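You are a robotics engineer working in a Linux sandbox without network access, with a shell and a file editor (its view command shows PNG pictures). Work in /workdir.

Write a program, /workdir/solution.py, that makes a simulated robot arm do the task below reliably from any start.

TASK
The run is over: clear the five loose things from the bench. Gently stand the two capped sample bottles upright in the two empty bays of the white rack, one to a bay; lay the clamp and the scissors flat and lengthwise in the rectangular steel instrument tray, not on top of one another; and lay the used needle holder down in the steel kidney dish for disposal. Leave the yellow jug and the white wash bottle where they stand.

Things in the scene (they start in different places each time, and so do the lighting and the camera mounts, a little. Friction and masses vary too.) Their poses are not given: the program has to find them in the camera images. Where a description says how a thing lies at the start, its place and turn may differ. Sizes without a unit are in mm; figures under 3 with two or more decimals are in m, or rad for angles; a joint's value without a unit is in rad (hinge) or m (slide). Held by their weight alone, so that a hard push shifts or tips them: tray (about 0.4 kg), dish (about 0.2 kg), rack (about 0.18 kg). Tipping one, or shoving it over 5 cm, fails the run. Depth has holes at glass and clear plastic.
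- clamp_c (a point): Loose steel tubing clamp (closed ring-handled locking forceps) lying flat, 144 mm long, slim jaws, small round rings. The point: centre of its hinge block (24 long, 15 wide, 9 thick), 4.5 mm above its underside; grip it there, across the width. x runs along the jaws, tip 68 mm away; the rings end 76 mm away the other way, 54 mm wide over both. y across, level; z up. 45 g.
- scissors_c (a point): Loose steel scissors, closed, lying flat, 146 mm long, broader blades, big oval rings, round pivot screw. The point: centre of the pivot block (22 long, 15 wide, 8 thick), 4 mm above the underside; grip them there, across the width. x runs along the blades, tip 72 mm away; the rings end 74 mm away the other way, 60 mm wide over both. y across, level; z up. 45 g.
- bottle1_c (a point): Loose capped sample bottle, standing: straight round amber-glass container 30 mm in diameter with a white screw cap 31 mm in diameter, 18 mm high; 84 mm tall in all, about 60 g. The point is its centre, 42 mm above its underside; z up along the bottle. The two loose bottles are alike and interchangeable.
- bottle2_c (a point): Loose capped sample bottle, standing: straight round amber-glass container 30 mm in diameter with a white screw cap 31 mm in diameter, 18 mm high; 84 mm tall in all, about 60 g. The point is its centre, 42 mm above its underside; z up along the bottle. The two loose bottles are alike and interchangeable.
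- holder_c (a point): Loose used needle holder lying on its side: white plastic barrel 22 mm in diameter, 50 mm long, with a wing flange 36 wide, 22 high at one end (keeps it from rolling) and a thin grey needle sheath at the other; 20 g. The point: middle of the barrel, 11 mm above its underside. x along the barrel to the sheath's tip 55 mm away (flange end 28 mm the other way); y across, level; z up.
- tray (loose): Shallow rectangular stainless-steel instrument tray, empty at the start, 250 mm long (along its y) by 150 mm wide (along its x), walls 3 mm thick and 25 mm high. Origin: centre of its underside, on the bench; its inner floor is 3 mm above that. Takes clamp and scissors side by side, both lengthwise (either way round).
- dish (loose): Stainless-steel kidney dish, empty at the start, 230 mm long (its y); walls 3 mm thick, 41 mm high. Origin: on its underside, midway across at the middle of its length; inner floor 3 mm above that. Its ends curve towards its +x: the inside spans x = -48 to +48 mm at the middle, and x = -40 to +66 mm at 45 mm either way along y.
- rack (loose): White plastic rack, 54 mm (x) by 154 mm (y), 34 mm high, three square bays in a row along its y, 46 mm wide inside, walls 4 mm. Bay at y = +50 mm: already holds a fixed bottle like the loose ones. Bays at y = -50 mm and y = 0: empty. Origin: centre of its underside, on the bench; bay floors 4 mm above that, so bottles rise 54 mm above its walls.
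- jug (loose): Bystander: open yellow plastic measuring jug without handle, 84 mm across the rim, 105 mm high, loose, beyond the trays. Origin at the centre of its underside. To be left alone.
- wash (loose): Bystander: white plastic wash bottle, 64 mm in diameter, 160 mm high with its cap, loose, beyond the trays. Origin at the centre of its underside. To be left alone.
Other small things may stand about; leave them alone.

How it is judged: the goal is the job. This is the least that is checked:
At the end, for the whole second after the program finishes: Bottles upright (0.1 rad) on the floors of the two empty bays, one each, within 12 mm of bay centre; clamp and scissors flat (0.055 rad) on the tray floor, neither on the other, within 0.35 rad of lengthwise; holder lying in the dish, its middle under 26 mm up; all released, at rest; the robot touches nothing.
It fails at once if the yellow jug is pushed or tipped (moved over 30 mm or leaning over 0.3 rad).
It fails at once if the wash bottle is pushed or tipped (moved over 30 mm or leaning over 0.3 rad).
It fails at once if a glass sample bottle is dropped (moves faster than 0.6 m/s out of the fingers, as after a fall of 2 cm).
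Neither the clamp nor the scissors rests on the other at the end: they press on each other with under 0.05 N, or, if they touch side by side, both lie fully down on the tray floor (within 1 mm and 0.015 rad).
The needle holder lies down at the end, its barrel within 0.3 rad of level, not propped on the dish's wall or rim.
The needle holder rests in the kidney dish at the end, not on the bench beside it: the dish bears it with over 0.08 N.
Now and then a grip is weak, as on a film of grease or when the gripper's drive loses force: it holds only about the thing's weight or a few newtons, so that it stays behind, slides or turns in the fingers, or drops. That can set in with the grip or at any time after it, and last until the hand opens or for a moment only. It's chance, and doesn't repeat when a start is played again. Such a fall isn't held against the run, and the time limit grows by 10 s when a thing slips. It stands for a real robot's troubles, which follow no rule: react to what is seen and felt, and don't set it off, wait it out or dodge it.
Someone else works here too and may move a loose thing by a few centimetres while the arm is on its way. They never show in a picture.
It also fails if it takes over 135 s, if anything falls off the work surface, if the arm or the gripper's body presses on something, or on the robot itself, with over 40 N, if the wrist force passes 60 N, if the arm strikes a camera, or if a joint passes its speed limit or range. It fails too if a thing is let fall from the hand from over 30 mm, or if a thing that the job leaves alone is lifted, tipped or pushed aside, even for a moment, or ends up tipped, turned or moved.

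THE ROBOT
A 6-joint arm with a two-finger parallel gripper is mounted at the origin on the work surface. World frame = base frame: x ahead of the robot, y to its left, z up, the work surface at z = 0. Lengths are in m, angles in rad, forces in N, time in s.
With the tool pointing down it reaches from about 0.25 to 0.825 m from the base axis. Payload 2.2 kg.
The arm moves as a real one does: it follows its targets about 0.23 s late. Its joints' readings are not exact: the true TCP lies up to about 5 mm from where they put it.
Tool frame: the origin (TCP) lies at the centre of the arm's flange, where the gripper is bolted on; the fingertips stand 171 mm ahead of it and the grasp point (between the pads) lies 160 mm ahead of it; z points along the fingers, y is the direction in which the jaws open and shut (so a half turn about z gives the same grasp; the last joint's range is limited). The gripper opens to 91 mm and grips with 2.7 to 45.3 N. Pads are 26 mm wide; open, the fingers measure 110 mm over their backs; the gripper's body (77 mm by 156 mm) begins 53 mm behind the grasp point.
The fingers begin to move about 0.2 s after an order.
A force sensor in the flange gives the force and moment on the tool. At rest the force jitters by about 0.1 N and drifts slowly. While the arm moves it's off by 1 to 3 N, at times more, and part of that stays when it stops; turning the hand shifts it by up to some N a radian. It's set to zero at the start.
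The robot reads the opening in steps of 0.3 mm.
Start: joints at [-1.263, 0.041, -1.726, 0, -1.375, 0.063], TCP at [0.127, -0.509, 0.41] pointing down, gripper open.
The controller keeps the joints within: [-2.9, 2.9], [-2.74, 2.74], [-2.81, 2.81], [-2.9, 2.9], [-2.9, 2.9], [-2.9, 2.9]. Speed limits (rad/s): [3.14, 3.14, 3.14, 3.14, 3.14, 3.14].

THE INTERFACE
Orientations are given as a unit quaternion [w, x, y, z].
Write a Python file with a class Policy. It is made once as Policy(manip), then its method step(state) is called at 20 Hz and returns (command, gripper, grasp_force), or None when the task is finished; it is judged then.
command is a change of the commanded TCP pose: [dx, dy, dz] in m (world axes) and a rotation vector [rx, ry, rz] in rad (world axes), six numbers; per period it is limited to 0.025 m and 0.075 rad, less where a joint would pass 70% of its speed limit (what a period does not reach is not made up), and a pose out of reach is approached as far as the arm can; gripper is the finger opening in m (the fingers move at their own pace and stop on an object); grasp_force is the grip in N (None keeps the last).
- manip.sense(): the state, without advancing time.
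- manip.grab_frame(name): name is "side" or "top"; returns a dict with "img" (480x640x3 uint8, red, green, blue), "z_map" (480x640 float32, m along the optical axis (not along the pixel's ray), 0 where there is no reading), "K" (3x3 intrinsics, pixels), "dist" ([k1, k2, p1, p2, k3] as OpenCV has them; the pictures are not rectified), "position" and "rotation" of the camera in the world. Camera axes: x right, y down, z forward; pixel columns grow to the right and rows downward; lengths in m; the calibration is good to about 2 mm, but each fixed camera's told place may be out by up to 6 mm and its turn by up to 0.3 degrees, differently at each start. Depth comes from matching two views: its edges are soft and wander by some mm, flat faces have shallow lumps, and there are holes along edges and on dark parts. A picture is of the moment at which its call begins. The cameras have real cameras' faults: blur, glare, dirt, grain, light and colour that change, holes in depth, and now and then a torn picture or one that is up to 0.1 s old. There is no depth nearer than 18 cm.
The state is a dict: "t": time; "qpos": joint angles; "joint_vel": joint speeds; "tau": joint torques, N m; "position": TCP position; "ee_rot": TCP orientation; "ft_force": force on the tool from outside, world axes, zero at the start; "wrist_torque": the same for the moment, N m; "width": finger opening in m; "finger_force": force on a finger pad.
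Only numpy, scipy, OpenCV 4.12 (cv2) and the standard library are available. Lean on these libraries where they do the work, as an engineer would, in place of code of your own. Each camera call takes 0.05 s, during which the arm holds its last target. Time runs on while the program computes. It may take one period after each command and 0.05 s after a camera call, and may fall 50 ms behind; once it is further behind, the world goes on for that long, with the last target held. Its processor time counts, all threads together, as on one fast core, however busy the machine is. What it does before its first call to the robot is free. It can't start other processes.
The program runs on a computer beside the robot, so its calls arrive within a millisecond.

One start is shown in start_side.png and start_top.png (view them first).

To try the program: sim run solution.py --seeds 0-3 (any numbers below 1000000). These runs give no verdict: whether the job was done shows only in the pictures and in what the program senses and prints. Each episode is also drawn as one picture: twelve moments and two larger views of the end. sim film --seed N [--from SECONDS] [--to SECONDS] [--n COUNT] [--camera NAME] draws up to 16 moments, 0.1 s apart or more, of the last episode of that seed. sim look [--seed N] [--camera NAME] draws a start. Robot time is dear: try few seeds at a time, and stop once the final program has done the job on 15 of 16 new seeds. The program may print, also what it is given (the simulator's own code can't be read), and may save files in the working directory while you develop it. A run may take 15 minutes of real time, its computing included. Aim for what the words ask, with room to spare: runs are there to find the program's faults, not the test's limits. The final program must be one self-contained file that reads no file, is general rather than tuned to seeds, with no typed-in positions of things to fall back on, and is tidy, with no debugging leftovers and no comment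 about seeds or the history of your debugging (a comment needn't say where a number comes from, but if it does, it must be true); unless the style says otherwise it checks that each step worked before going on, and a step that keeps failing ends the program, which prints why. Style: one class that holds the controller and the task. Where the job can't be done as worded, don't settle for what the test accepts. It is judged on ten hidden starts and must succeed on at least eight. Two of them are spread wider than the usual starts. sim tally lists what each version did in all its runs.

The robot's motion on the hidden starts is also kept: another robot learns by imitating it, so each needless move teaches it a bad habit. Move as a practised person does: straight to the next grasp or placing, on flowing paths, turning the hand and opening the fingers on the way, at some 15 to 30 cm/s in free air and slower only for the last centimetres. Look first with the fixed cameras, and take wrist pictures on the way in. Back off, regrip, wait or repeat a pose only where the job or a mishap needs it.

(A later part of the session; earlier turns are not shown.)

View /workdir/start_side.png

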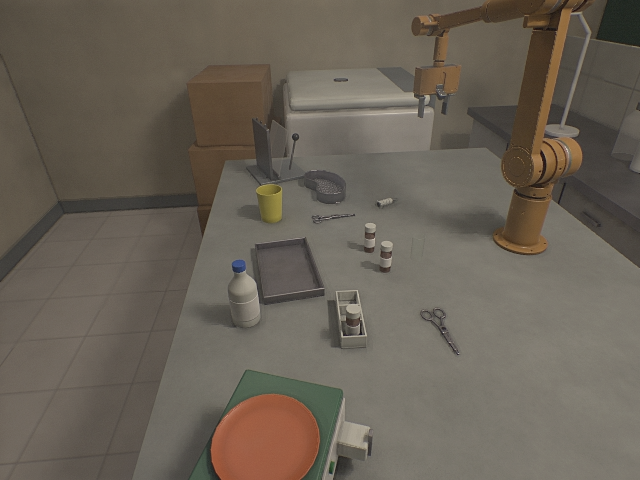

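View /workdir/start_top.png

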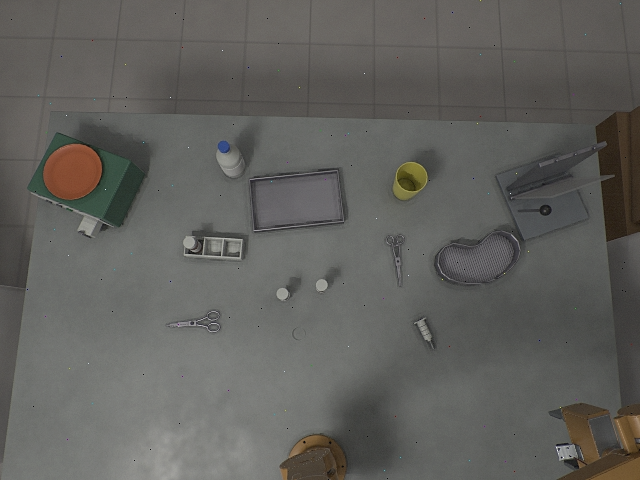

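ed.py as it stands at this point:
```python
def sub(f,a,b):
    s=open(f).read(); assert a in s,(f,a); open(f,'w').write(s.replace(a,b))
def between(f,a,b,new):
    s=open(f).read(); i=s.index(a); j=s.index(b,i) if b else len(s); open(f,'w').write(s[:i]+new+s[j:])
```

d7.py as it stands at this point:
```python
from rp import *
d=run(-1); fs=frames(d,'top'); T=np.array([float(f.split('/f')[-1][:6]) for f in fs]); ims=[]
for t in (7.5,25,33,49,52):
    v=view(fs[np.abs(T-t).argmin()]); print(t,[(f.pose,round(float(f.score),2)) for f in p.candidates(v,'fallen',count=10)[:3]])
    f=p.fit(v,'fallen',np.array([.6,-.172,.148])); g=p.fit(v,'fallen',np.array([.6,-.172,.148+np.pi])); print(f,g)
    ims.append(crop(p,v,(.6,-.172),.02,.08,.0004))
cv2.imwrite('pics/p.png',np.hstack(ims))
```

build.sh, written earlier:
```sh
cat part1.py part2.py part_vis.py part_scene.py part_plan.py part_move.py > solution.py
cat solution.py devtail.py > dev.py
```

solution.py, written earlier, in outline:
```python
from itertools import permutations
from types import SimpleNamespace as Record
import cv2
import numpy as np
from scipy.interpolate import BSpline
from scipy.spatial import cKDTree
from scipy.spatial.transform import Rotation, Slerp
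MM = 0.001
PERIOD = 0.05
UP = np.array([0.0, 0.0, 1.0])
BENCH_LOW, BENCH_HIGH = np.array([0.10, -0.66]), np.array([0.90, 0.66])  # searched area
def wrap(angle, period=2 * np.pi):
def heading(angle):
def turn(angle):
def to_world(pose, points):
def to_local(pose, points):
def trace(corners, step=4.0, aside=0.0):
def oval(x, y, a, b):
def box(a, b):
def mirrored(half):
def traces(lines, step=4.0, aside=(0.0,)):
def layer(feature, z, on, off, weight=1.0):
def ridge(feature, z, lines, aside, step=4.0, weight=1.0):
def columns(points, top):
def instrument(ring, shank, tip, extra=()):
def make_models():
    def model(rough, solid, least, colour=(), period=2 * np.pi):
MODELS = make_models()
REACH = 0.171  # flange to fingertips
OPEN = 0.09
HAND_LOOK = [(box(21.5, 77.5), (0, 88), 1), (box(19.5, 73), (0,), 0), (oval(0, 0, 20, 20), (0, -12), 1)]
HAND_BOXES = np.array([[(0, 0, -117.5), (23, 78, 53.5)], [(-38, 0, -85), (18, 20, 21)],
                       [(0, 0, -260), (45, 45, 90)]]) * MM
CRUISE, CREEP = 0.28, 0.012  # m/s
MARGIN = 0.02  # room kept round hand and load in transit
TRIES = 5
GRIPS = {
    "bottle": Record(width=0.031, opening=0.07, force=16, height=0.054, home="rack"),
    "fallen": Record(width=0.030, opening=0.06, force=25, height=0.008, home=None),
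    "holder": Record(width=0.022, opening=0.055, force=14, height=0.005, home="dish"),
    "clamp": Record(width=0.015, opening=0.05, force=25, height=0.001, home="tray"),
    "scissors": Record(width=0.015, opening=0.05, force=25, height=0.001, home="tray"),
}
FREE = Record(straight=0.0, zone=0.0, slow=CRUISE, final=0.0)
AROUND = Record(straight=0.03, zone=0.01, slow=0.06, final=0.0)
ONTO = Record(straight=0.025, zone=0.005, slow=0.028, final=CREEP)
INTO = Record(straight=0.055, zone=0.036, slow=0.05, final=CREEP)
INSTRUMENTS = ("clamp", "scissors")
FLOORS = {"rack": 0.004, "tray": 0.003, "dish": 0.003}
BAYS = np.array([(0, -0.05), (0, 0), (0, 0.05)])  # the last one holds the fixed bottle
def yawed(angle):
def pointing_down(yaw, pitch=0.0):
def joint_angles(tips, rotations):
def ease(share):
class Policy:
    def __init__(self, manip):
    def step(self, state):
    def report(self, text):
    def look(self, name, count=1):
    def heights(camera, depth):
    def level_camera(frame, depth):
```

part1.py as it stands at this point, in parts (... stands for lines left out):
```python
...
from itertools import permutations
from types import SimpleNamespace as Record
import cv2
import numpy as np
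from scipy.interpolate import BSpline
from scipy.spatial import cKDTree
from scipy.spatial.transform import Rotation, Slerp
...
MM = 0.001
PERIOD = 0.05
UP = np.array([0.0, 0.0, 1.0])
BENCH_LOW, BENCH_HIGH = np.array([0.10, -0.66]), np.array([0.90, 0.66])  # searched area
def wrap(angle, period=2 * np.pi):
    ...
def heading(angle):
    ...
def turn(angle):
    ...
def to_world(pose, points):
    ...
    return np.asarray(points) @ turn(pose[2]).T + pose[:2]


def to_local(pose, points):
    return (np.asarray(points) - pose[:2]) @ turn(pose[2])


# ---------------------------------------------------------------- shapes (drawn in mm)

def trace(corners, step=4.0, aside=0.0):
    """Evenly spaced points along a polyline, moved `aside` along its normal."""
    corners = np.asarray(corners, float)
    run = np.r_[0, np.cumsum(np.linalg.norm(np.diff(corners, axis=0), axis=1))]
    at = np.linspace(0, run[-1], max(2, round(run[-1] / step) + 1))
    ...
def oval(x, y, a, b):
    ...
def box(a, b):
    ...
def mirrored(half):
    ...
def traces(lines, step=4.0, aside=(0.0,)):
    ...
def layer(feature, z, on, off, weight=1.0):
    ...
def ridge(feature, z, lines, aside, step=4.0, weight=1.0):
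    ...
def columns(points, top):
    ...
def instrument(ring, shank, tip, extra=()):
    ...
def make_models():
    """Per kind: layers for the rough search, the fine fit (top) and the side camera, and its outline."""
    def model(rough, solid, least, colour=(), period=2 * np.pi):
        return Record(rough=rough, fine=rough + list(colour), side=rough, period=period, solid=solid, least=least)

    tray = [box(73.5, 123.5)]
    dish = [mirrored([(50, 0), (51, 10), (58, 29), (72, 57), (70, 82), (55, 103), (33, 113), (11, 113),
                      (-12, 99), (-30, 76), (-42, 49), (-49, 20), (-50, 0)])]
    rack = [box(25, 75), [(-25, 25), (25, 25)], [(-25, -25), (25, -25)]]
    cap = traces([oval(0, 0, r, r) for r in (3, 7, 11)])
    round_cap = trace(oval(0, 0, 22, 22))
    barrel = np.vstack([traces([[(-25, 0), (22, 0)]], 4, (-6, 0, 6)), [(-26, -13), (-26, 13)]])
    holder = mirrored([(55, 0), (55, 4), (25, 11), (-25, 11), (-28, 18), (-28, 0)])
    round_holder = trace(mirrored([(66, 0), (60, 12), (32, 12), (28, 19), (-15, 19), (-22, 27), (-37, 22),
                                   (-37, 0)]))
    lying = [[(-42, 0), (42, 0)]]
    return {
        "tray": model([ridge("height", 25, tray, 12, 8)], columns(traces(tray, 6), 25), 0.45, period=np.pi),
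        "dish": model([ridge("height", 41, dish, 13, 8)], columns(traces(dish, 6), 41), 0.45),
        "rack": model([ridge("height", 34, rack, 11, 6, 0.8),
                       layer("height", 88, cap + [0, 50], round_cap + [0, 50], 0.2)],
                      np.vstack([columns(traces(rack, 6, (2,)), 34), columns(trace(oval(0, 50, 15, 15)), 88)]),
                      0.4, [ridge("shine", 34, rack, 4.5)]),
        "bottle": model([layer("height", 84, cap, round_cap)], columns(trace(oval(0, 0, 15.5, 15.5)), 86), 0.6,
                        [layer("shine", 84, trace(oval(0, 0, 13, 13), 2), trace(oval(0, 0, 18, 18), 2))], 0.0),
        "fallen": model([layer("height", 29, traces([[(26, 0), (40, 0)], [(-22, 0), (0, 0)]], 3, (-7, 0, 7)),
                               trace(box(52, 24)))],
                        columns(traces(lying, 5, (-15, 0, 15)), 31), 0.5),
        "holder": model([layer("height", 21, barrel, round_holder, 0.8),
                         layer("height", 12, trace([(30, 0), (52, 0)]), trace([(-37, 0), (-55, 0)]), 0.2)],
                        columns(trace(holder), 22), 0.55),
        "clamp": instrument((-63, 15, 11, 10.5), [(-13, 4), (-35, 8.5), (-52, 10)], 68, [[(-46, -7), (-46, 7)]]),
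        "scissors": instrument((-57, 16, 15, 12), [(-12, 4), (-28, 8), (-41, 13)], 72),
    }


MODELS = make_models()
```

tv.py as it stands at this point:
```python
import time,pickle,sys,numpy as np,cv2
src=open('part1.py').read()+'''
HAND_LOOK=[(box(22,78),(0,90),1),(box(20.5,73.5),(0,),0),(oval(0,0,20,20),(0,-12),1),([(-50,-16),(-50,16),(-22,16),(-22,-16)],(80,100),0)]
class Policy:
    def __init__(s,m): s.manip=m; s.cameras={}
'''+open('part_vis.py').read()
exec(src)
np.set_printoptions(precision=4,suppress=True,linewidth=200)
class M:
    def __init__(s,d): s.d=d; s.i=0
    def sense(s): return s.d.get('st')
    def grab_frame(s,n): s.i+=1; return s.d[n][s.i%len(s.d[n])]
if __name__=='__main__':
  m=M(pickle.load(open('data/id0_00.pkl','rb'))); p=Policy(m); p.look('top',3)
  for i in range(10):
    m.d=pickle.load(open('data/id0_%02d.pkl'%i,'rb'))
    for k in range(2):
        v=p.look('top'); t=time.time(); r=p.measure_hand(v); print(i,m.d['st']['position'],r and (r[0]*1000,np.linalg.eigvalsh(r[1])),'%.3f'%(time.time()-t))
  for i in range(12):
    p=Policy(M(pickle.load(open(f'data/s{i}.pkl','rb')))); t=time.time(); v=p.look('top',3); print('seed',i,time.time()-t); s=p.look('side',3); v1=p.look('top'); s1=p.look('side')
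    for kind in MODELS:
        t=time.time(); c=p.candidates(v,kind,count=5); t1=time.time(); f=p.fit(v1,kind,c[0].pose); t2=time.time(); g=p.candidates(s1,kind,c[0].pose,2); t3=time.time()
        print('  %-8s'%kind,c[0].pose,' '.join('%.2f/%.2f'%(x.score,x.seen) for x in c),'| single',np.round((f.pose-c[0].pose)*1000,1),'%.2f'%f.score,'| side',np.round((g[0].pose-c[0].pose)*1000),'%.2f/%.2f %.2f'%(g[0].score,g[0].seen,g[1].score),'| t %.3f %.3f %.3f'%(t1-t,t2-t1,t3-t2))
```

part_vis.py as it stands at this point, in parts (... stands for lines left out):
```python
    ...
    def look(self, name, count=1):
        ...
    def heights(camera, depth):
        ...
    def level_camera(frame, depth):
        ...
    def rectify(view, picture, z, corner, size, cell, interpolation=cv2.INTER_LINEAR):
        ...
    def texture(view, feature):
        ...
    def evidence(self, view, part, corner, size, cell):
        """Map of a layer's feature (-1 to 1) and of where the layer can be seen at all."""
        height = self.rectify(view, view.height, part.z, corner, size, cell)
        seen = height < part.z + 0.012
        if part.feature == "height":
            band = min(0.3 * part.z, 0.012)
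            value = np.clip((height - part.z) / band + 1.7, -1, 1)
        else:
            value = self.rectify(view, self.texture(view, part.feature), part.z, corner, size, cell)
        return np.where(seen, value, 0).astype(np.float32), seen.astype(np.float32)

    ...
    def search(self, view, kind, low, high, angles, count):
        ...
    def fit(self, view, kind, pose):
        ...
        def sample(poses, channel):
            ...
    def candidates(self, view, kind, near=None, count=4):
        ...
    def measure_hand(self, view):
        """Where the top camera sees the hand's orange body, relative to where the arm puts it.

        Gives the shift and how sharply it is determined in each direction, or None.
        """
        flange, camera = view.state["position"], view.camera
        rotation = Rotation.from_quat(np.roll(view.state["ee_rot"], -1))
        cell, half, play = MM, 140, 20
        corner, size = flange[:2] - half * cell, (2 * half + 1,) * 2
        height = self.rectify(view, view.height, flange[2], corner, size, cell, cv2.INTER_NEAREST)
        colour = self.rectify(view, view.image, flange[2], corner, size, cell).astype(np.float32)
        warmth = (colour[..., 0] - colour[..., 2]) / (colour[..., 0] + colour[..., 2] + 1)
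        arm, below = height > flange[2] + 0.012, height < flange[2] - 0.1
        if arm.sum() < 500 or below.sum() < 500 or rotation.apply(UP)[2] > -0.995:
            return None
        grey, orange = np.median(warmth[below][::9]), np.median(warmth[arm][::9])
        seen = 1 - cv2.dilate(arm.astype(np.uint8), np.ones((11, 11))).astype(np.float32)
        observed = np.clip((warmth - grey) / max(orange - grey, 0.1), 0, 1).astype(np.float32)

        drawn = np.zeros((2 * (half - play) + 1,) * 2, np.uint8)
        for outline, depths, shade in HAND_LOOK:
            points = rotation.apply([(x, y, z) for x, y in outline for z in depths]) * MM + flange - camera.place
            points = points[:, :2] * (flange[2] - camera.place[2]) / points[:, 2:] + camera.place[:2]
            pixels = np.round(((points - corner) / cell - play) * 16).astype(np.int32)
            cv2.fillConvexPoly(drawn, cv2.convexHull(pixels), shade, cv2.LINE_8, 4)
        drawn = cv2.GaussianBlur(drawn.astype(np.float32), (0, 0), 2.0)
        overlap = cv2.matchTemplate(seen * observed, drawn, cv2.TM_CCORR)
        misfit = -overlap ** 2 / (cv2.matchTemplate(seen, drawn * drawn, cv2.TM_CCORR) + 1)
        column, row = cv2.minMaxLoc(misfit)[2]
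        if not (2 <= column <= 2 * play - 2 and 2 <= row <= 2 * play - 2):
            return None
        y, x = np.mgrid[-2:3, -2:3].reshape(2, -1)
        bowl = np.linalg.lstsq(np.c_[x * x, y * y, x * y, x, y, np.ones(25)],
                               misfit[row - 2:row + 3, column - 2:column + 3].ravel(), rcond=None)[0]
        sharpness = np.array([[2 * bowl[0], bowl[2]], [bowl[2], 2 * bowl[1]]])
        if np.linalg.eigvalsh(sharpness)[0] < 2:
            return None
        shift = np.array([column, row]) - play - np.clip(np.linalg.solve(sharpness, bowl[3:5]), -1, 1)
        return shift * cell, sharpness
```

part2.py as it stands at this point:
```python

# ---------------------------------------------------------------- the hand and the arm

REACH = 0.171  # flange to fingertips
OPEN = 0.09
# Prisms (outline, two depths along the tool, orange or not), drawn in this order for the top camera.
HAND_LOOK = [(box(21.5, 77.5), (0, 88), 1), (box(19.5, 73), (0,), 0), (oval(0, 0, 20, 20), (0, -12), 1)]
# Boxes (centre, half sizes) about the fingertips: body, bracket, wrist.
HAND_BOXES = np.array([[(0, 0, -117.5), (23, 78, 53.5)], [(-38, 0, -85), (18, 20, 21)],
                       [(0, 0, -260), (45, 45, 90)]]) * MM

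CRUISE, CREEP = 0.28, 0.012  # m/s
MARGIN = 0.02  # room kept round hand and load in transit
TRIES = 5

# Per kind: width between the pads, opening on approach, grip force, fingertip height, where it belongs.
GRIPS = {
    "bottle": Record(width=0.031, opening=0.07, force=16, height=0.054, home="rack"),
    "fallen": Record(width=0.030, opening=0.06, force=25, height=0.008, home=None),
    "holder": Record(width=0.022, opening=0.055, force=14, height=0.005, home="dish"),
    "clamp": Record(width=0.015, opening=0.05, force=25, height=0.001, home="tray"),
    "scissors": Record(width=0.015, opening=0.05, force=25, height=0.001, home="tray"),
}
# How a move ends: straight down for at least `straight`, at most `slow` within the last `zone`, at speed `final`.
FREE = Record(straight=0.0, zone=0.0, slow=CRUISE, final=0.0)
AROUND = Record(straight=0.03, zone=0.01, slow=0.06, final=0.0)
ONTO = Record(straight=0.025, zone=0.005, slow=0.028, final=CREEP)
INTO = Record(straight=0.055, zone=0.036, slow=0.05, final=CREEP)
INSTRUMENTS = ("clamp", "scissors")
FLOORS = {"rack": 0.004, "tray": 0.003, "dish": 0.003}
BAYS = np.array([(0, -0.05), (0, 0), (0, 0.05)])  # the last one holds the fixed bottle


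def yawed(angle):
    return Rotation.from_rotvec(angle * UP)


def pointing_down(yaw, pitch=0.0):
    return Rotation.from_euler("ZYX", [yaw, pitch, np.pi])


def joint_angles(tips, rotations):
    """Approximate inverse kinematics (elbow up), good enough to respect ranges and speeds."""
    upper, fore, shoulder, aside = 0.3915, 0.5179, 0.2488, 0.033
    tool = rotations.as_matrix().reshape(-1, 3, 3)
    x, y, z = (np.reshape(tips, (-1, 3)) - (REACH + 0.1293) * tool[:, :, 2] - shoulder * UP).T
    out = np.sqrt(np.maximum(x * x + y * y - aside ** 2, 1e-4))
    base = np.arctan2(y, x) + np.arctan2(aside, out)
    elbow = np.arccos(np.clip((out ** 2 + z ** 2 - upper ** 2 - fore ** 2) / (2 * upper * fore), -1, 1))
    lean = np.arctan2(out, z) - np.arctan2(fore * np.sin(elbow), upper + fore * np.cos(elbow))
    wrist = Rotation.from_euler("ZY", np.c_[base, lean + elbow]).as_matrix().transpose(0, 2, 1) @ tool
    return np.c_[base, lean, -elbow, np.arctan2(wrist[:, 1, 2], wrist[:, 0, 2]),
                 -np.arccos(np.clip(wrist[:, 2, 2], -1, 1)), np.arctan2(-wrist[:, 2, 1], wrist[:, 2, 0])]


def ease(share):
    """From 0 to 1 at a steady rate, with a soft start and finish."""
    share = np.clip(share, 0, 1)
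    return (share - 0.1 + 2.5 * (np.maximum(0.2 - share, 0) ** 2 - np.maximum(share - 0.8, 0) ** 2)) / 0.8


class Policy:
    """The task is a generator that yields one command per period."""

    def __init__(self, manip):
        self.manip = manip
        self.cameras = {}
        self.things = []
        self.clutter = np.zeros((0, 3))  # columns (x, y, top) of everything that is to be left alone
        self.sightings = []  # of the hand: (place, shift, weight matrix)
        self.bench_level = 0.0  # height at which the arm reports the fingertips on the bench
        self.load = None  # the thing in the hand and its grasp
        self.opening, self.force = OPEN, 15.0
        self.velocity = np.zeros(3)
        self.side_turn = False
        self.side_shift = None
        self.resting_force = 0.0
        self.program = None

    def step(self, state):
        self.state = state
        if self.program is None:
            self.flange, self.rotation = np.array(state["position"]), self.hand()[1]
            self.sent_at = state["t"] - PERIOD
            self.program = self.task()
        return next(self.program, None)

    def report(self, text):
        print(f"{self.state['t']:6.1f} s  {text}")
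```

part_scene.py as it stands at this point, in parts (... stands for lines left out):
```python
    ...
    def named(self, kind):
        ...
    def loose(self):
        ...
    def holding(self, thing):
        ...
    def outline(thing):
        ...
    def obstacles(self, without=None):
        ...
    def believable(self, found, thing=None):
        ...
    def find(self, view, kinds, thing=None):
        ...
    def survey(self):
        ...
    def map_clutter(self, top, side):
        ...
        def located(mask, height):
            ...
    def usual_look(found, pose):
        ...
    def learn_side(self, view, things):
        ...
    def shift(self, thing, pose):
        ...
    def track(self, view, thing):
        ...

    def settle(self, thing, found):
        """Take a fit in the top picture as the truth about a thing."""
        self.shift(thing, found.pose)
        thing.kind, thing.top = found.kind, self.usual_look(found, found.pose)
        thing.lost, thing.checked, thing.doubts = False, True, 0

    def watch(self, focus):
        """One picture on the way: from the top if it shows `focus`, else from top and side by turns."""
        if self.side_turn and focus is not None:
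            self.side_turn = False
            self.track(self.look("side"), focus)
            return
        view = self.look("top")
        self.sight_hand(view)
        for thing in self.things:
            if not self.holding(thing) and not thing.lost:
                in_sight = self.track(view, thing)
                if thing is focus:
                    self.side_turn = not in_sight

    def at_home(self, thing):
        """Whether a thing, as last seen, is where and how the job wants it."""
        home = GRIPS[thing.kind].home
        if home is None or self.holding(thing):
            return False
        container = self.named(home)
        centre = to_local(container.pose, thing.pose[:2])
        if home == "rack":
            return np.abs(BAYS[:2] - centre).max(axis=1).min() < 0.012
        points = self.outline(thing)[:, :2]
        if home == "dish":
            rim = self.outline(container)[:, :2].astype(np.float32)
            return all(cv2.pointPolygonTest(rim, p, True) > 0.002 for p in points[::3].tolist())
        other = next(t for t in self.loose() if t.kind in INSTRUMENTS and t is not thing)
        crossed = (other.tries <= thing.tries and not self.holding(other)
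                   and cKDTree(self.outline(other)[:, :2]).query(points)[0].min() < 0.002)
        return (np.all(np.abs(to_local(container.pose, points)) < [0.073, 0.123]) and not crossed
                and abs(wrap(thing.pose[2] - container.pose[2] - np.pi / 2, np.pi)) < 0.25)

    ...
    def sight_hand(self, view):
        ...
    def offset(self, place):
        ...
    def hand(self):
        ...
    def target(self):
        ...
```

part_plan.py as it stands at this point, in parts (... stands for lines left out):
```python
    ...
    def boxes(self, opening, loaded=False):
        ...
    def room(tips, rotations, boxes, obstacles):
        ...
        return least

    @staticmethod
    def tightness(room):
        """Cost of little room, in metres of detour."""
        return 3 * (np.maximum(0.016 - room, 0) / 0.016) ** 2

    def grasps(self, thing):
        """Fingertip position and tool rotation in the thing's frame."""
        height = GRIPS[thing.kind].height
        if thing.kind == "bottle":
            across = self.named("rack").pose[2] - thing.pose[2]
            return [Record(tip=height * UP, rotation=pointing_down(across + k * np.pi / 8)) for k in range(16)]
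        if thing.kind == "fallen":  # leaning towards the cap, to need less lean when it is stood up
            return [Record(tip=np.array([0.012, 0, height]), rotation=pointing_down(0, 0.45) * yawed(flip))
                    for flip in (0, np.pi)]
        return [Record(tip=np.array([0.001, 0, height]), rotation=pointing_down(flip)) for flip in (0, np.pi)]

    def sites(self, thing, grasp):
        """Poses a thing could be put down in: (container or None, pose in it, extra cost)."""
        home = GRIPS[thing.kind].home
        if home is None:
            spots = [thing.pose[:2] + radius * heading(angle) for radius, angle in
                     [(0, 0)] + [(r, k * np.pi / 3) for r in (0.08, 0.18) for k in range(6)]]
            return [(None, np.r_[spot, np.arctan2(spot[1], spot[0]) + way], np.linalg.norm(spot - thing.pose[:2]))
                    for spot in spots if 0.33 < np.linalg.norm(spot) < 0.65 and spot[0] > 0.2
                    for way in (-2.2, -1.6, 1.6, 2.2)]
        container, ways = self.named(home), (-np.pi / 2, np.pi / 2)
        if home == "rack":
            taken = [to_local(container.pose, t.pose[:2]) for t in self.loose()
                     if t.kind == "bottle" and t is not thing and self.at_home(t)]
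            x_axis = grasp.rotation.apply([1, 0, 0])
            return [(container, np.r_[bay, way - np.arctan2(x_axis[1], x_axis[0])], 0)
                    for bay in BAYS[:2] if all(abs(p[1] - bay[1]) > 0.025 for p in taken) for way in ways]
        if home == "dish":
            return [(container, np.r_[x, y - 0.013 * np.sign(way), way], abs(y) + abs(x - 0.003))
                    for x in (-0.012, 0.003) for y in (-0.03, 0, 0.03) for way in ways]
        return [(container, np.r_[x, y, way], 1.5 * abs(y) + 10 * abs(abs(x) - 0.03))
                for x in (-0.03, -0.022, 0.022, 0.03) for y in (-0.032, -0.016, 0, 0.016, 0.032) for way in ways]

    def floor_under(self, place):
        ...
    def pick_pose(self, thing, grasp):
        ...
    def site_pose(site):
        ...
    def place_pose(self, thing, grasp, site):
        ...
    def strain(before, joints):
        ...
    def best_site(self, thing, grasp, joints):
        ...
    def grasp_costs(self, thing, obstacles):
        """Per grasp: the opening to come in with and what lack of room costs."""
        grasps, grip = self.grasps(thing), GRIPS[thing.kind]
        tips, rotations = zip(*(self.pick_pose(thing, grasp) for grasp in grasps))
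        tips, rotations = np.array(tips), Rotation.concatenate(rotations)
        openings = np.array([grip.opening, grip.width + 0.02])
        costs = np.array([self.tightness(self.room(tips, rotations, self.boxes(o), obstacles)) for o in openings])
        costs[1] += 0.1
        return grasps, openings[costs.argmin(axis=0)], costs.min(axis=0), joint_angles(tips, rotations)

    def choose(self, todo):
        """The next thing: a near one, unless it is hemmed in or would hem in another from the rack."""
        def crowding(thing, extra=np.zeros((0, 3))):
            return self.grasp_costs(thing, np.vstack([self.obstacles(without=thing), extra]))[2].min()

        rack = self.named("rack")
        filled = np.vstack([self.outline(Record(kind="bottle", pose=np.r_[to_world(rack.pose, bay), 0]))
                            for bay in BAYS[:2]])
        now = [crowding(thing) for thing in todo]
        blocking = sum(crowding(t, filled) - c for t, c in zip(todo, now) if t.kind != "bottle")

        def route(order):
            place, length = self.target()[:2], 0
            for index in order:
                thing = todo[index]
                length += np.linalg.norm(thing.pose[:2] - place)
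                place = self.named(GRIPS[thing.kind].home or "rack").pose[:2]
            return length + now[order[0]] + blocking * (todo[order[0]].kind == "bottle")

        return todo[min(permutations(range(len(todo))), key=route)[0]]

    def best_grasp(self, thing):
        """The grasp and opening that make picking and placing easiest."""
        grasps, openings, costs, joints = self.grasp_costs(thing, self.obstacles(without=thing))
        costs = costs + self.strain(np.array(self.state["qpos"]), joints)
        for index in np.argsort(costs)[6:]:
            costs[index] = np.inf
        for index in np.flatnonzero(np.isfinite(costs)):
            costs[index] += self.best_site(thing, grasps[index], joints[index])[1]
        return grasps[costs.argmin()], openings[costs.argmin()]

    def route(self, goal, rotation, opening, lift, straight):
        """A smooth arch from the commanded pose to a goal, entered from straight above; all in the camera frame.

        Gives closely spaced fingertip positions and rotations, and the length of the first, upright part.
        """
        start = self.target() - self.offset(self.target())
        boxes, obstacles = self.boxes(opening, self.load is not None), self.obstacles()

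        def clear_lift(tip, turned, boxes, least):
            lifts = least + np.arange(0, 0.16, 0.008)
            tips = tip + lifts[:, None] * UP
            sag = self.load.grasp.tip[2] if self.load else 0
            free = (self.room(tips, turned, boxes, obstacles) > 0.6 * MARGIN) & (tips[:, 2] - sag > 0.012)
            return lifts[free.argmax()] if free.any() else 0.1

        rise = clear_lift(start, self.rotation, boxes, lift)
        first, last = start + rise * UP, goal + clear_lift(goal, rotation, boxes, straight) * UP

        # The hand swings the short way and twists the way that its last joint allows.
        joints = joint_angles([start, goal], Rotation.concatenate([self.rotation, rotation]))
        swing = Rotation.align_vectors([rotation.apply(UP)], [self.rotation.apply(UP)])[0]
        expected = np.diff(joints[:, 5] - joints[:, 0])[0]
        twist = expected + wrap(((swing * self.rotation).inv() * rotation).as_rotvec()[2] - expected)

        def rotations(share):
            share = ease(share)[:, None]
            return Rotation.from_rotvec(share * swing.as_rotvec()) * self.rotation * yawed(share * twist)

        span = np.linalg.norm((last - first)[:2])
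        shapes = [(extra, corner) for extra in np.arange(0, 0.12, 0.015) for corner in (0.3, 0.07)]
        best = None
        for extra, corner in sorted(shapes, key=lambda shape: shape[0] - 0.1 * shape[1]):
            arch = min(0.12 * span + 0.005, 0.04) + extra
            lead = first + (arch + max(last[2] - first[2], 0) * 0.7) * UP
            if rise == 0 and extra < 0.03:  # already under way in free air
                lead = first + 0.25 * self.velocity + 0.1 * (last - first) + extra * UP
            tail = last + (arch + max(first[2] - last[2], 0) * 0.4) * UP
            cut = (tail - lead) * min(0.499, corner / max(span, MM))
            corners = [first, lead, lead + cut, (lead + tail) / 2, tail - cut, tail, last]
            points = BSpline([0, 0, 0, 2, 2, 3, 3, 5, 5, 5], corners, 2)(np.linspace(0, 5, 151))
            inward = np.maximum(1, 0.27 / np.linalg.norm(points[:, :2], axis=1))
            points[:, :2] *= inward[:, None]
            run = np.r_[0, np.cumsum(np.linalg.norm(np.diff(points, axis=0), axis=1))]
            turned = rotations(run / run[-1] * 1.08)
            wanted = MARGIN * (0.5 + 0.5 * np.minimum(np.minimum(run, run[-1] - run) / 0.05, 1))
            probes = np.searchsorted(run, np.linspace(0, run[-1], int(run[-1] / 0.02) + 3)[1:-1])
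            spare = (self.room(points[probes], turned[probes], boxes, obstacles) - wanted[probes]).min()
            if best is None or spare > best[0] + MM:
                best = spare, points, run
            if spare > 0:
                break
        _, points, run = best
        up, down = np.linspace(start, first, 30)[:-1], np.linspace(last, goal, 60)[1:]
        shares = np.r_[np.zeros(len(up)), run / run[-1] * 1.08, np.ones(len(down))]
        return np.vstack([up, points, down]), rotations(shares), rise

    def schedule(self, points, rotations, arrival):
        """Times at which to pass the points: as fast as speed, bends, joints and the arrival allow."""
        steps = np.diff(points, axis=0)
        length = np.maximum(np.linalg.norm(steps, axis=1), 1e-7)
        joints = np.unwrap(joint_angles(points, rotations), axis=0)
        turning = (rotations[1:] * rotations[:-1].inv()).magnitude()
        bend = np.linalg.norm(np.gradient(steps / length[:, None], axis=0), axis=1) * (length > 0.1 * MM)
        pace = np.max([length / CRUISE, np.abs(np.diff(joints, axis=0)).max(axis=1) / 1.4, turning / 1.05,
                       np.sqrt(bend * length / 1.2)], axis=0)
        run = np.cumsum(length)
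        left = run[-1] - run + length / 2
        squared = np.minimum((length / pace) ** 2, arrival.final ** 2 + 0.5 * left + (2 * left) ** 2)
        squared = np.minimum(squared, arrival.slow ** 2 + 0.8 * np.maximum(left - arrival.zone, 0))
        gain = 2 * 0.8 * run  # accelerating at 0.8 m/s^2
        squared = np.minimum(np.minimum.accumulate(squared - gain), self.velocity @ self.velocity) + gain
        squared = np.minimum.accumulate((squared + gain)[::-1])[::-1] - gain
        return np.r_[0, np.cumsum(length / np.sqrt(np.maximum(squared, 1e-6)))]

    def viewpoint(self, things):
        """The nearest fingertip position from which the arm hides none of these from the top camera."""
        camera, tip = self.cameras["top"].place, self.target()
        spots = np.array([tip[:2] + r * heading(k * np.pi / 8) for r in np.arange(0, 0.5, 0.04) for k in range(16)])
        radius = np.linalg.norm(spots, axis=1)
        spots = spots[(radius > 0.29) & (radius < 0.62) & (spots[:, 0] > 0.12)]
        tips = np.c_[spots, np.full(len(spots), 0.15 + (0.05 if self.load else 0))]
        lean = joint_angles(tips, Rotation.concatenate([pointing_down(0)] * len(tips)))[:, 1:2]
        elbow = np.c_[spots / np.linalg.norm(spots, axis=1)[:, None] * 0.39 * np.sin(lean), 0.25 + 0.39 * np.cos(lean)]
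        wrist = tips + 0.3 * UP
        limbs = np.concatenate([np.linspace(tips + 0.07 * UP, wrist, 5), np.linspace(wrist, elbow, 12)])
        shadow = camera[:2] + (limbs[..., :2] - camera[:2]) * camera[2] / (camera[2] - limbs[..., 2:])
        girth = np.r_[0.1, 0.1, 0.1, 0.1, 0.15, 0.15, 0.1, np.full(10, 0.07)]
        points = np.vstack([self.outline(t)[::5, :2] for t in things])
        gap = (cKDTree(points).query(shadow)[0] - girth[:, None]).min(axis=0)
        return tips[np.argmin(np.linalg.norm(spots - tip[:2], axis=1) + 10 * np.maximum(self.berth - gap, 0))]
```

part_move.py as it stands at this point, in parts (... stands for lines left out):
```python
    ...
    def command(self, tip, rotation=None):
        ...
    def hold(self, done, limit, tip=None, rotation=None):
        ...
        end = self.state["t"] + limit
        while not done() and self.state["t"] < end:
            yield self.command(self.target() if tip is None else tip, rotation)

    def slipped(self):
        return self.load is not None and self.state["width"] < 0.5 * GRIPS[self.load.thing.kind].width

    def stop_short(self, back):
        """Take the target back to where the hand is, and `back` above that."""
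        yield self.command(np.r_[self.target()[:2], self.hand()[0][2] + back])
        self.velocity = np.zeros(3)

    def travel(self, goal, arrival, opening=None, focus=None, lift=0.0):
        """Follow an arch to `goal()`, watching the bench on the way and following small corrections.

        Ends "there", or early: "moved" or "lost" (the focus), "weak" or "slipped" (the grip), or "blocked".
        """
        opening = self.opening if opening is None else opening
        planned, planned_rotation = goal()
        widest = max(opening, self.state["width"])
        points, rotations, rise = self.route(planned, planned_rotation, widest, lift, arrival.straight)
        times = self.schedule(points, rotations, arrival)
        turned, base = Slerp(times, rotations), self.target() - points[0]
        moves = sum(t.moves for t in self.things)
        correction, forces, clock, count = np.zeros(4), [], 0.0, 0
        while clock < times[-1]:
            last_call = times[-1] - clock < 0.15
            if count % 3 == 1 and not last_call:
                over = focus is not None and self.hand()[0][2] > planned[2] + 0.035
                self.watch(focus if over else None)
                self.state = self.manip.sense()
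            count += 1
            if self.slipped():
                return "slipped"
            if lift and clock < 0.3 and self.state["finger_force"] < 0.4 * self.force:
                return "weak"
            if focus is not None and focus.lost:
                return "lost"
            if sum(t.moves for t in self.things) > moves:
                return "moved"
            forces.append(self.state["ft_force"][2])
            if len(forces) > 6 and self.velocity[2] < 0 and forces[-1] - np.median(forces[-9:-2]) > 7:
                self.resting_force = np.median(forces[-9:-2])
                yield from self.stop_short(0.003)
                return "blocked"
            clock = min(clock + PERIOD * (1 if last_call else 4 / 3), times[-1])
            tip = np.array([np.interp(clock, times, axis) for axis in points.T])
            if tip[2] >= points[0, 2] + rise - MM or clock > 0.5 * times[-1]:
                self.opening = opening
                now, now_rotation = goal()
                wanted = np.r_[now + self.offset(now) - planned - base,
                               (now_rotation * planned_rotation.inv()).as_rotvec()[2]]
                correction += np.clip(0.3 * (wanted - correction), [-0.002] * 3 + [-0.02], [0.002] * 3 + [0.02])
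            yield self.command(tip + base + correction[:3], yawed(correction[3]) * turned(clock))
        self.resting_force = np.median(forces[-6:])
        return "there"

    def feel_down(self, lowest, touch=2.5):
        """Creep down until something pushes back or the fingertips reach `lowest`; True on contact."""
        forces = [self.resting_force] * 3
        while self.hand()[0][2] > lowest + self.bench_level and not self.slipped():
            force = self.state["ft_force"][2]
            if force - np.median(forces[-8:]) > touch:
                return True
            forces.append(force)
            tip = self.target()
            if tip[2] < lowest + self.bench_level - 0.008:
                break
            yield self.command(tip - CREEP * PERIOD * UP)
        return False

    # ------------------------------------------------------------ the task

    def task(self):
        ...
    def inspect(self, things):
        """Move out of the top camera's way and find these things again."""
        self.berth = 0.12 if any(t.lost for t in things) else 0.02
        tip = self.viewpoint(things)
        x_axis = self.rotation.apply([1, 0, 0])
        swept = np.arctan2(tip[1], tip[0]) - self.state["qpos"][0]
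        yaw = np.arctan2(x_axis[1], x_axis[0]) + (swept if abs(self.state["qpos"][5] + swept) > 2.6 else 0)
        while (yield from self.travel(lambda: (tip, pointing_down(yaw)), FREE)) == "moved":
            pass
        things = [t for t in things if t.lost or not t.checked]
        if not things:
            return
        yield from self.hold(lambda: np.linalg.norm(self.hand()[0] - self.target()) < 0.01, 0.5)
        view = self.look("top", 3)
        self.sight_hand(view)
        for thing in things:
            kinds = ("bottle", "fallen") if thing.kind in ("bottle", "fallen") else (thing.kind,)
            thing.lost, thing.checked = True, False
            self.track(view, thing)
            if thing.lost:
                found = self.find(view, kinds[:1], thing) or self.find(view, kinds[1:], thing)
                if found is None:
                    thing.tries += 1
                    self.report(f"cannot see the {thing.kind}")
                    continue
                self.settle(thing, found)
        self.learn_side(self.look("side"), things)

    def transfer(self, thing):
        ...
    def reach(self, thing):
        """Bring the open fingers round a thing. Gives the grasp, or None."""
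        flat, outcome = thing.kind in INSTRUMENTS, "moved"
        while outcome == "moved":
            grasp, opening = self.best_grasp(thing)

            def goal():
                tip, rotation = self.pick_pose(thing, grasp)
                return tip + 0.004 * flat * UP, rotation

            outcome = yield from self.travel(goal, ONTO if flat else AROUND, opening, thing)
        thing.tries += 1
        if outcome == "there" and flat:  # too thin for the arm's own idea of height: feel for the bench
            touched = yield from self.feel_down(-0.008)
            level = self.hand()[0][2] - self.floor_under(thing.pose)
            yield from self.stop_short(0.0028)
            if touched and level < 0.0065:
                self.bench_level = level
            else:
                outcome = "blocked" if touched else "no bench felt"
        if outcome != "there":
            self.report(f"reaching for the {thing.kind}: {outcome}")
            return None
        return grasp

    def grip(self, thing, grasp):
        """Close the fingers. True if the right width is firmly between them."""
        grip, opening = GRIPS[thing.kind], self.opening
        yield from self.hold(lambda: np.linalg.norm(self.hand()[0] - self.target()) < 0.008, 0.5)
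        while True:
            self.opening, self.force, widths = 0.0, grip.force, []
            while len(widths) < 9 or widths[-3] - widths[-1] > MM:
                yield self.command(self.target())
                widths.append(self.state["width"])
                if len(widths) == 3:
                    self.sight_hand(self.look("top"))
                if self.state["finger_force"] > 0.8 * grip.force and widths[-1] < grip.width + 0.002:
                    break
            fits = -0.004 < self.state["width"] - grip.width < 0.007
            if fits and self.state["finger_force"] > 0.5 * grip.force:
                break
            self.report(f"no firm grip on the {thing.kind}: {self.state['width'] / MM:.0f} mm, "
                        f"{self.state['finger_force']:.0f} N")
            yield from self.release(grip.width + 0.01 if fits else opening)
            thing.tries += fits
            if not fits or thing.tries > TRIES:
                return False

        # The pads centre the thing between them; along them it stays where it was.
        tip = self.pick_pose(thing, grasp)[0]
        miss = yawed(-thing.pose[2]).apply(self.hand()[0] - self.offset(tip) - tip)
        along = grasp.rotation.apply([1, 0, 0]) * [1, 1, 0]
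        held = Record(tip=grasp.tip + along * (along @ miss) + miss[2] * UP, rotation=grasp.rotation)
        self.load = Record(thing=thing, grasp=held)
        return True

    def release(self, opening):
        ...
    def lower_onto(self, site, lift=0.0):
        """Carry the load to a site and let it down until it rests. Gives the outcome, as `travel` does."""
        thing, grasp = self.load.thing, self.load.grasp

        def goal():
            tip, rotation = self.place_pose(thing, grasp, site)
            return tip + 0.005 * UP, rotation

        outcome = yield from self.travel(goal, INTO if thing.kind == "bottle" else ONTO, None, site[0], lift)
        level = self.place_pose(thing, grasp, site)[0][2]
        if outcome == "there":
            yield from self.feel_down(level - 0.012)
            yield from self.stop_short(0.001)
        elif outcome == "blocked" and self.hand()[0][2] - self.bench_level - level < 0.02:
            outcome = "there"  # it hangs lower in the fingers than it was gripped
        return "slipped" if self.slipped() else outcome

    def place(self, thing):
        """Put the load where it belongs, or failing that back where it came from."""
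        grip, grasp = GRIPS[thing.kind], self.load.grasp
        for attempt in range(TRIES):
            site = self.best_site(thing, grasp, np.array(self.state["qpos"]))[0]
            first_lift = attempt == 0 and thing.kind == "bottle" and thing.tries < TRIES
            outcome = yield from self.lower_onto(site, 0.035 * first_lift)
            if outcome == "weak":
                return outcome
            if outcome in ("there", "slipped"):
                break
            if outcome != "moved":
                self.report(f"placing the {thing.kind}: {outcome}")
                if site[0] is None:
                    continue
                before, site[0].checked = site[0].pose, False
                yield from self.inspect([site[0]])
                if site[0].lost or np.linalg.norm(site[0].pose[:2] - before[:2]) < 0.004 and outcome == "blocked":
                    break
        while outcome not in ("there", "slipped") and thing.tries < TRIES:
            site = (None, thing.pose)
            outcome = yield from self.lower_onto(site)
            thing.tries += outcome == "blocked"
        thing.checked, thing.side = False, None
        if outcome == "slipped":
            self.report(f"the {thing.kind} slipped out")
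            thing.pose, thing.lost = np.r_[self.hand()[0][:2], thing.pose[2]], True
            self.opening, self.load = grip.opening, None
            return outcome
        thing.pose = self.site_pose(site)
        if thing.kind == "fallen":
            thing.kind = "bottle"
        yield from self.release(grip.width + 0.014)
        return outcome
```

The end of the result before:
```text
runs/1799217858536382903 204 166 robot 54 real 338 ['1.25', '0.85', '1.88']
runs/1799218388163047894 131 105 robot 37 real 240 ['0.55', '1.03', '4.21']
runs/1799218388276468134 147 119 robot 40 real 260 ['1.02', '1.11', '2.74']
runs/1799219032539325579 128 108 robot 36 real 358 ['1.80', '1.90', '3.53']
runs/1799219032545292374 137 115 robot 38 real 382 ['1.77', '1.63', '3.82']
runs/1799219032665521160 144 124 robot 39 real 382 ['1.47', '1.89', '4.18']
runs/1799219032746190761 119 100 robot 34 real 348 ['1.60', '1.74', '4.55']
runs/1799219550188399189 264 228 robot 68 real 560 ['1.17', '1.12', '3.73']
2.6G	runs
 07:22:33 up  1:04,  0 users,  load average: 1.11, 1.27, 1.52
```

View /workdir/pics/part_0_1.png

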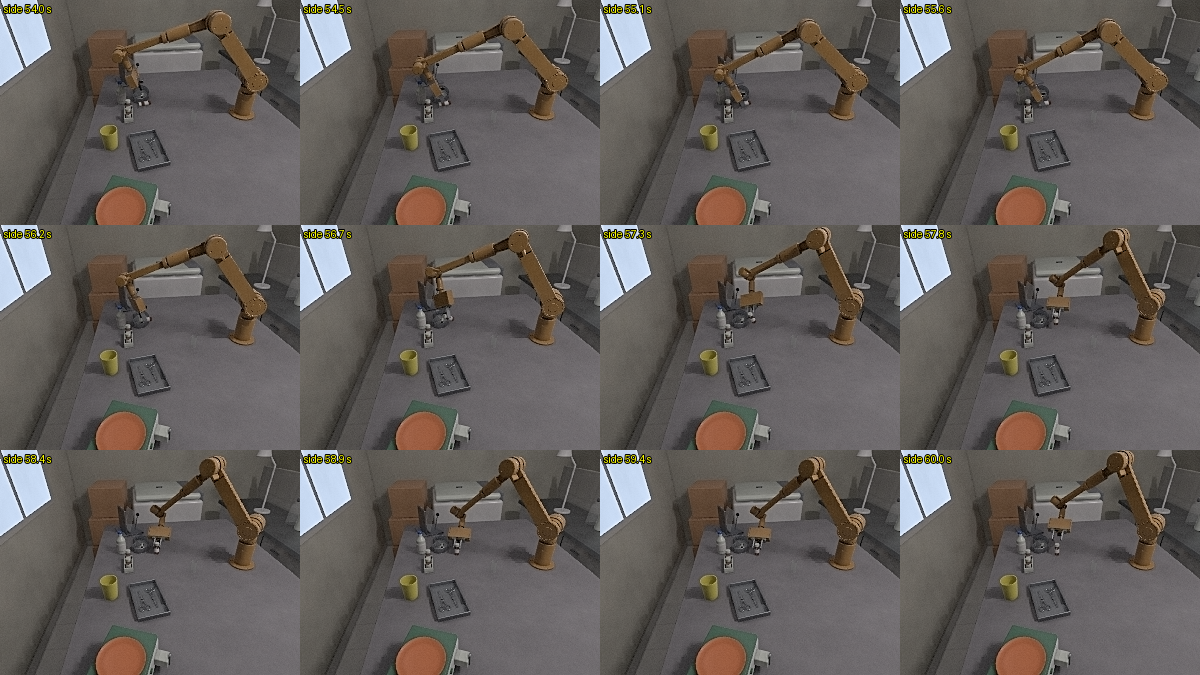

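```bash
cd /workdir; python3 - <<'E'
from ed import *
f='part1.py'
between(f,'        "fallen": model(','        "holder": model','''        "fallen": model([layer("height", 29, white, trace(box(52, 24))),
                         layer("amber", 27, amber, np.vstack([white, traces(lying, 4, (-21, 21))]))],
                        columns(traces(lying, 5, (-15, 0, 15)), 31), 0.6),
''')
sub(f,"    lying = [[(-42, 0), (42, 0)]]\n","""    lying = [[(-42, 0), (42, 0)]]  # a fallen bottle, cap towards +x
    white = traces([[(27, 0), (40, 0)], [(-21, 0), (1, 0)]], 3, (-8, 0, 8))
    amber = traces([[(7, 0), (20, 0)], [(-39, 0), (-26, 0)]], 3, (-10, 0, 10))
""")
f='part_vis.py'
sub(f,'''        else:
            value = self.rectify(view, self.texture''','''        elif part.feature == "amber":
            value = warmth(self.rectify(view, view.image, part.z, corner, size, cell))
            value = np.clip((value - np.median(value[::3, ::3]) - 0.14) / 0.1, -1, 1)
        else:
            value = self.rectify(view, self.texture''')
sub(f,'''        colour = self.rectify(view, view.image, flange[2], corner, size, cell).astype(np.float32)
        warmth = (colour[..., 0] - colour[..., 2]) / (colour[..., 0] + colour[..., 2] + 1)
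''','''        colour = warmth(self.rectify(view, view.image, flange[2], corner, size, cell))
''')
sub(f,"np.median(warmth[below][::9]), np.median(warmth[arm][::9])","np.median(colour[below][::9]), np.median(colour[arm][::9])")
sub(f,"(warmth - grey)","(colour - grey)")
sub('part1.py','''# ---------------------------------------------------------------- shapes''','''def warmth(image):
    """Near zero for grey, high for orange and amber, whatever the brightness."""
    red, blue = image[..., 0].astype(np.float32), image[..., 2].astype(np.float32)
    return (red - blue) / (red + blue + 1)


# ---------------------------------------------------------------- shapes''')
f='part2.py'
sub(f,"TRIES = 5","TRIES = 6")
sub(f,"opening=0.07, force=16","opening=0.08, force=16")
sub(f,"        self.side_turn = False\n","")
f='part_scene.py'
between(f,"    def watch(","    def at_home",'''    def watch(self, focus):
        """Check the whole bench in one top picture. False if the arm hides `focus`."""
        view, hidden = self.look("top"), False
        self.sight_hand(view)
        for thing in self.things:
            if not self.holding(thing) and not thing.lost and not self.track(view, thing):
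                hidden = hidden or thing is focus
        return not hidden

''')
f='part_plan.py'
between(f,"    def grasps(","    def sites(",'''    def grasps(self, thing):
        """Fingertip position and tool rotation in the thing's frame, and an extra cost."""
        height = GRIPS[thing.kind].height
        if thing.kind == "bottle":
            across = self.named("rack").pose[2] - thing.pose[2]
            return [Record(tip=height * UP, rotation=pointing_down(across + k * np.pi / 8), cost=0) for k in range(16)]
        if thing.kind == "fallen":  # leaning towards the cap, to need less lean when it is stood up
            choices = [((0.012, 0, height), 0.45, 0)]
        else:  # from straight above or, to keep the hand's body off a tall neighbour, leaning
            choices = [((0.001, 0, height), 0, 0)] + [((-0.007 * way, 0, 0.0083 + height / 2), 0.6 * way, 2)
                                                      for way in (-1, 1)]
        return [Record(tip=np.array(tip), rotation=pointing_down(0, pitch) * yawed(flip), cost=cost)
                for tip, pitch, cost in choices for flip in (0, np.pi)]

''')
sub(f,"        costs[1] += 0.1\n","        costs += np.array([[0], [0.1]]) + [grasp.cost for grasp in grasps]\n")
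between(f,"        for index in np.argsort(costs)[6:]","        return grasps[costs.argmin()], op",'''        shortlist = [index for index in np.argsort(costs)[:6] if costs[index] < costs.min() + 1.5]
        best = min(shortlist, key=lambda i: costs[i] + self.best_site(thing, grasps[i], joints[i])[1])
''')
sub(f,"return grasps[costs.argmin()], openings[costs.argmin()]","return grasps[best], openings[best]")
sub(f,"        def route(order):","        def walk(order):"); sub(f,"key=route)","key=walk)")
sub(f,'''            cut = (tail''','''            if straight == 0:  # ending in free air
                tail = last + 0.2 * (first - last) * [1, 1, 0] + extra * UP
                lead[2] = min(lead[2], max(tail[2], first[2] + extra))
            cut = (tail''')
sub(f,'''        return np.vstack([up, points, down]), rotations(shares), rise''','''        points = np.vstack([up, points, down])
        apart = np.r_[True, np.linalg.norm(np.diff(points, axis=0), axis=1) > 1e-9]
        return points[apart], rotations(shares[apart]), rise''')
sub(f,"axis=1) * (length > 0.1 * MM)","axis=1)")
sub(f,"length = np.maximum(np.linalg.norm(steps, axis=1), 1e-7)","length = np.linalg.norm(steps, axis=1)")
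sub(f,"def viewpoint(self, things):","def viewpoint(self, things, berth):"); sub(f,"self.berth","berth")
sub(f,"np.full(len(spots), 0.15 + (0.05 if self.load else 0))","np.full(len(spots), 0.2 if self.load else 0.14)")
sub(f,"np.arange(0, 0.5, 0.04)","np.arange(0.04, 0.6, 0.04)")
f='part_move.py'
between(f,"    def stop_short(","    def feel_down",'''    def stop_short(self, back):
        """Take the target back to the height at which the hand is, and `back` above that."""
        tip = np.r_[self.target()[:2], self.hand()[0][2] + back]
        yield from self.hold(lambda: abs(self.target()[2] - tip[2]) < 1e-5, 0.2, tip)
        self.velocity = np.zeros(3)

    def travel(self, goal, arrival, opening=None, focus=None, lift=0.0):
        """Follow an arch to `goal()`, watching the bench on the way and following small corrections.

        Ends "there", or early: "moved" (any thing), "lost" (the focus), "weak" or "slipped" (the grip), "blocked".
        """
        opening = self.opening if opening is None else opening
        planned, planned_rotation = goal()
        widest = max(opening, self.state["width"])
        points, rotations, rise = self.route(planned, planned_rotation, widest, lift, arrival.straight)
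        times = self.schedule(points, rotations, arrival)
        turned, base = Slerp(times, rotations), self.target() - points[0]

        # Pictures come thick and fast until it is too late to change course, and sparsely before that.
        away = np.linalg.norm(points - planned, axis=1) > 0.04
        last_look = min(times[away].max(initial=0) + 0.2, times[-1] - 0.1)
        looks = last_look - np.array([0, 0.25, 0.5, 0.8, 1.2, 1.8, 2.6] if focus else [0, 0.8])
        looks, hidden = [t for t in looks if t > 0.2], False

        moves = sum(t.moves for t in self.things)
        correction, forces, clock, behind = np.zeros(4), [], 0.0, 0.0
        while clock < times[-1]:
            if looks and clock >= looks[-1]:
                looks.pop()
                aiming = arrival is INTO and len(looks) < 2  # the hand's own place matters most now
                if hidden and focus.side and not aiming:
                    self.track(self.look("side"), focus)
                else:
                    hidden = not self.watch(focus)
                self.state, behind = self.manip.sense(), behind + PERIOD
            if self.slipped():
                return "slipped"
            if lift and clock < 0.3 and self.state["finger_force"] < 0.4 * self.force:
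                return "weak"
            if (focus and focus.lost) or sum(t.moves for t in self.things) > moves:
                if np.linalg.norm(self.target() - planned) < 0.08:
                    yield from self.stop_short(0.0)
                return "lost" if focus and focus.lost else "moved"
            forces.append(self.state["ft_force"][2])
            self.resting_force = np.median(forces[-9:-2] or forces)
            if len(forces) > 6 and self.velocity[2] < 0 and forces[-1] - self.resting_force > 7:
                yield from self.stop_short(0.003)
                return "blocked"
            catch_up = min(behind, PERIOD / 3)
            clock, behind = min(clock + PERIOD + catch_up, times[-1]), behind - catch_up
            tip = np.array([np.interp(clock, times, axis) for axis in points.T])
            if tip[2] >= points[0, 2] + rise - MM or clock > 0.5 * times[-1]:
                self.opening = opening
                now, now_rotation = goal()
                wanted = np.r_[now + self.offset(now) - planned - base,
                               (now_rotation * planned_rotation.inv()).as_rotvec()[2]]
                limit = np.array([0.002, 0.002, 0.002, 0.02])
                correction += np.clip(0.3 * (wanted - correction), -limit, limit)
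            yield self.command(tip + base + correction[:3], yawed(correction[3]) * turned(clock))
        return "there"

''')
between(f,"        self.berth =","        x_axis =",'''        tip = self.viewpoint(things, max(0.08 + 0.04 * t.tries if t.lost else 0.02 for t in things))
''')
sub(f,'''            touched = yield from self.feel_down(-0.008)
            level = self.hand()[0][2] - self.floor_under(thing.pose)
''','''            corner = 0.013 * abs(grasp.rotation.apply([1, 0, 0])[2])  # of a leaning fingertip
            touched = yield from self.feel_down(corner - 0.008)
            level = self.hand()[0][2] - corner - self.floor_under(thing.pose)
''')
sub(f,"along * (along @ miss) + miss","along * (along @ miss) / (along @ along) + miss")
between(f,'''        level = self.place_pose(thing, grasp, site)[0][2]''','    def place(','''        level = self.place_pose(thing, grasp, site)[0][2]
        if outcome == "blocked" and self.hand()[0][2] - self.bench_level - level < 0.02:
            return "there"  # it hangs lower in the fingers than it was gripped
        if outcome == "blocked" and thing.kind not in ("bottle", "fallen"):
            outcome = yield from self.draw_flat(goal()[0], heading(self.site_pose(site)[2]))
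        if outcome == "there":
            yield from self.feel_down(level - 0.012)
            yield from self.stop_short(0.001)
        return "slipped" if self.slipped() else outcome

    def draw_flat(self, goal, ahead):
        """The load has turned in the fingers and touched with one end: ease the grip and draw it flat."""
        self.report(f"the {self.load.thing.kind} touched early: drawing it flat")
        start, end, self.force = self.target(), goal + self.offset(goal), 5.0
        for share in np.linspace(0, 1, int(abs(start[2] - end[2]) / (0.02 * PERIOD)) + 10):
            if share > 0.3 and self.state["ft_force"][2] - self.resting_force > 12:
                yield from self.stop_short(0.003)
                return "blocked"
            swerve = np.r_[ahead, 0] * 0.04 * np.sin(np.pi * share ** 0.6)
            yield self.command(start + (end - start) * share - swerve)
        return "there"

''')
E
cat > tilttail.py <<'E'

_Dev = Policy
class Policy(_Dev):
    """dev only: force leaning grasps; hand the scissors over as if they had turned in the fingers"""
    fake=True
    def grasps(s,t):
        g=super().grasps(t)
        if t.kind=='scissors' and s.fake:
            return [Record(tip=np.array([0.003,0,.0125]),rotation=pointing_down(0,-1.0)*yawed(f),cost=0) for f in (0,np.pi) if (pointing_down(0,-1.0)*yawed(f)).apply([1,0,0])[2]<0]
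        return g[2:] if t.kind in('clamp','holder') else g
    def grip(s,t,g):
        r=yield from super().grip(t,g)
        if r and t.kind=='scissors' and s.fake:
            s.fake=False; p0=s.target(); R0=s.rotation; ax=np.r_[heading(t.pose[2]+np.pi/2),0]
            for u in np.linspace(0,1,20): yield s.command(p0+UP*.16*ease(u))
            for u in np.linspace(0,1,25): yield s.command(s.target(),Rotation.from_rotvec(ax*u)*R0)
            s.load.grasp=Record(tip=np.array([.001,0,.001]),rotation=yawed(-t.pose[2])*s.rotation)
        return r
E
echo 'cat dev.py tilttail.py > tilt.py' >> build.sh; sh build.sh; python3 d7.py | grep -v namesp; python3 - <<'E'
from solution import *
g=pointing_down(0,.6); print(g.apply([1,0,0]),g.apply(UP)); print((Rotation.from_rotvec([0,1,0])*pointing_down(0,-1.)).apply(UP))
E
```

```text
7.5 [(array([ 0.601, -0.172,  0.227]), 0.96), (array([ 0.583, -0.176,  3.377]), 0.72), (array([ 0.627, -0.168,  3.281]), 0.61)]
25 [(array([ 0.602, -0.172,  0.236]), 0.95), (array([ 0.583, -0.177,  3.395]), 0.72), (array([ 0.627, -0.167,  3.299]), 0.63)]
33 [(array([ 0.602, -0.173,  0.201]), 0.94), (array([ 0.583, -0.176,  3.368]), 0.72), (array([ 0.627, -0.169,  3.264]), 0.62)]
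49 [(array([ 0.601, -0.173,  0.218]), 0.95), (array([ 0.583, -0.177,  3.368]), 0.72), (array([ 0.626, -0.170,  3.194]), 0.62)]
52 [(array([ 0.601, -0.173,  0.218]), 0.95), (array([ 0.583, -0.177,  3.368]), 0.72), (array([ 0.626, -0.168,  3.281]), 0.58)]
[ 8.25335615e-01 -6.16297582e-33 -5.64642473e-01] [-5.64642473e-01 -1.22464680e-16 -8.25335615e-01]
[-3.77373431e-49 -1.22464680e-16 -1.00000000e+00]
```

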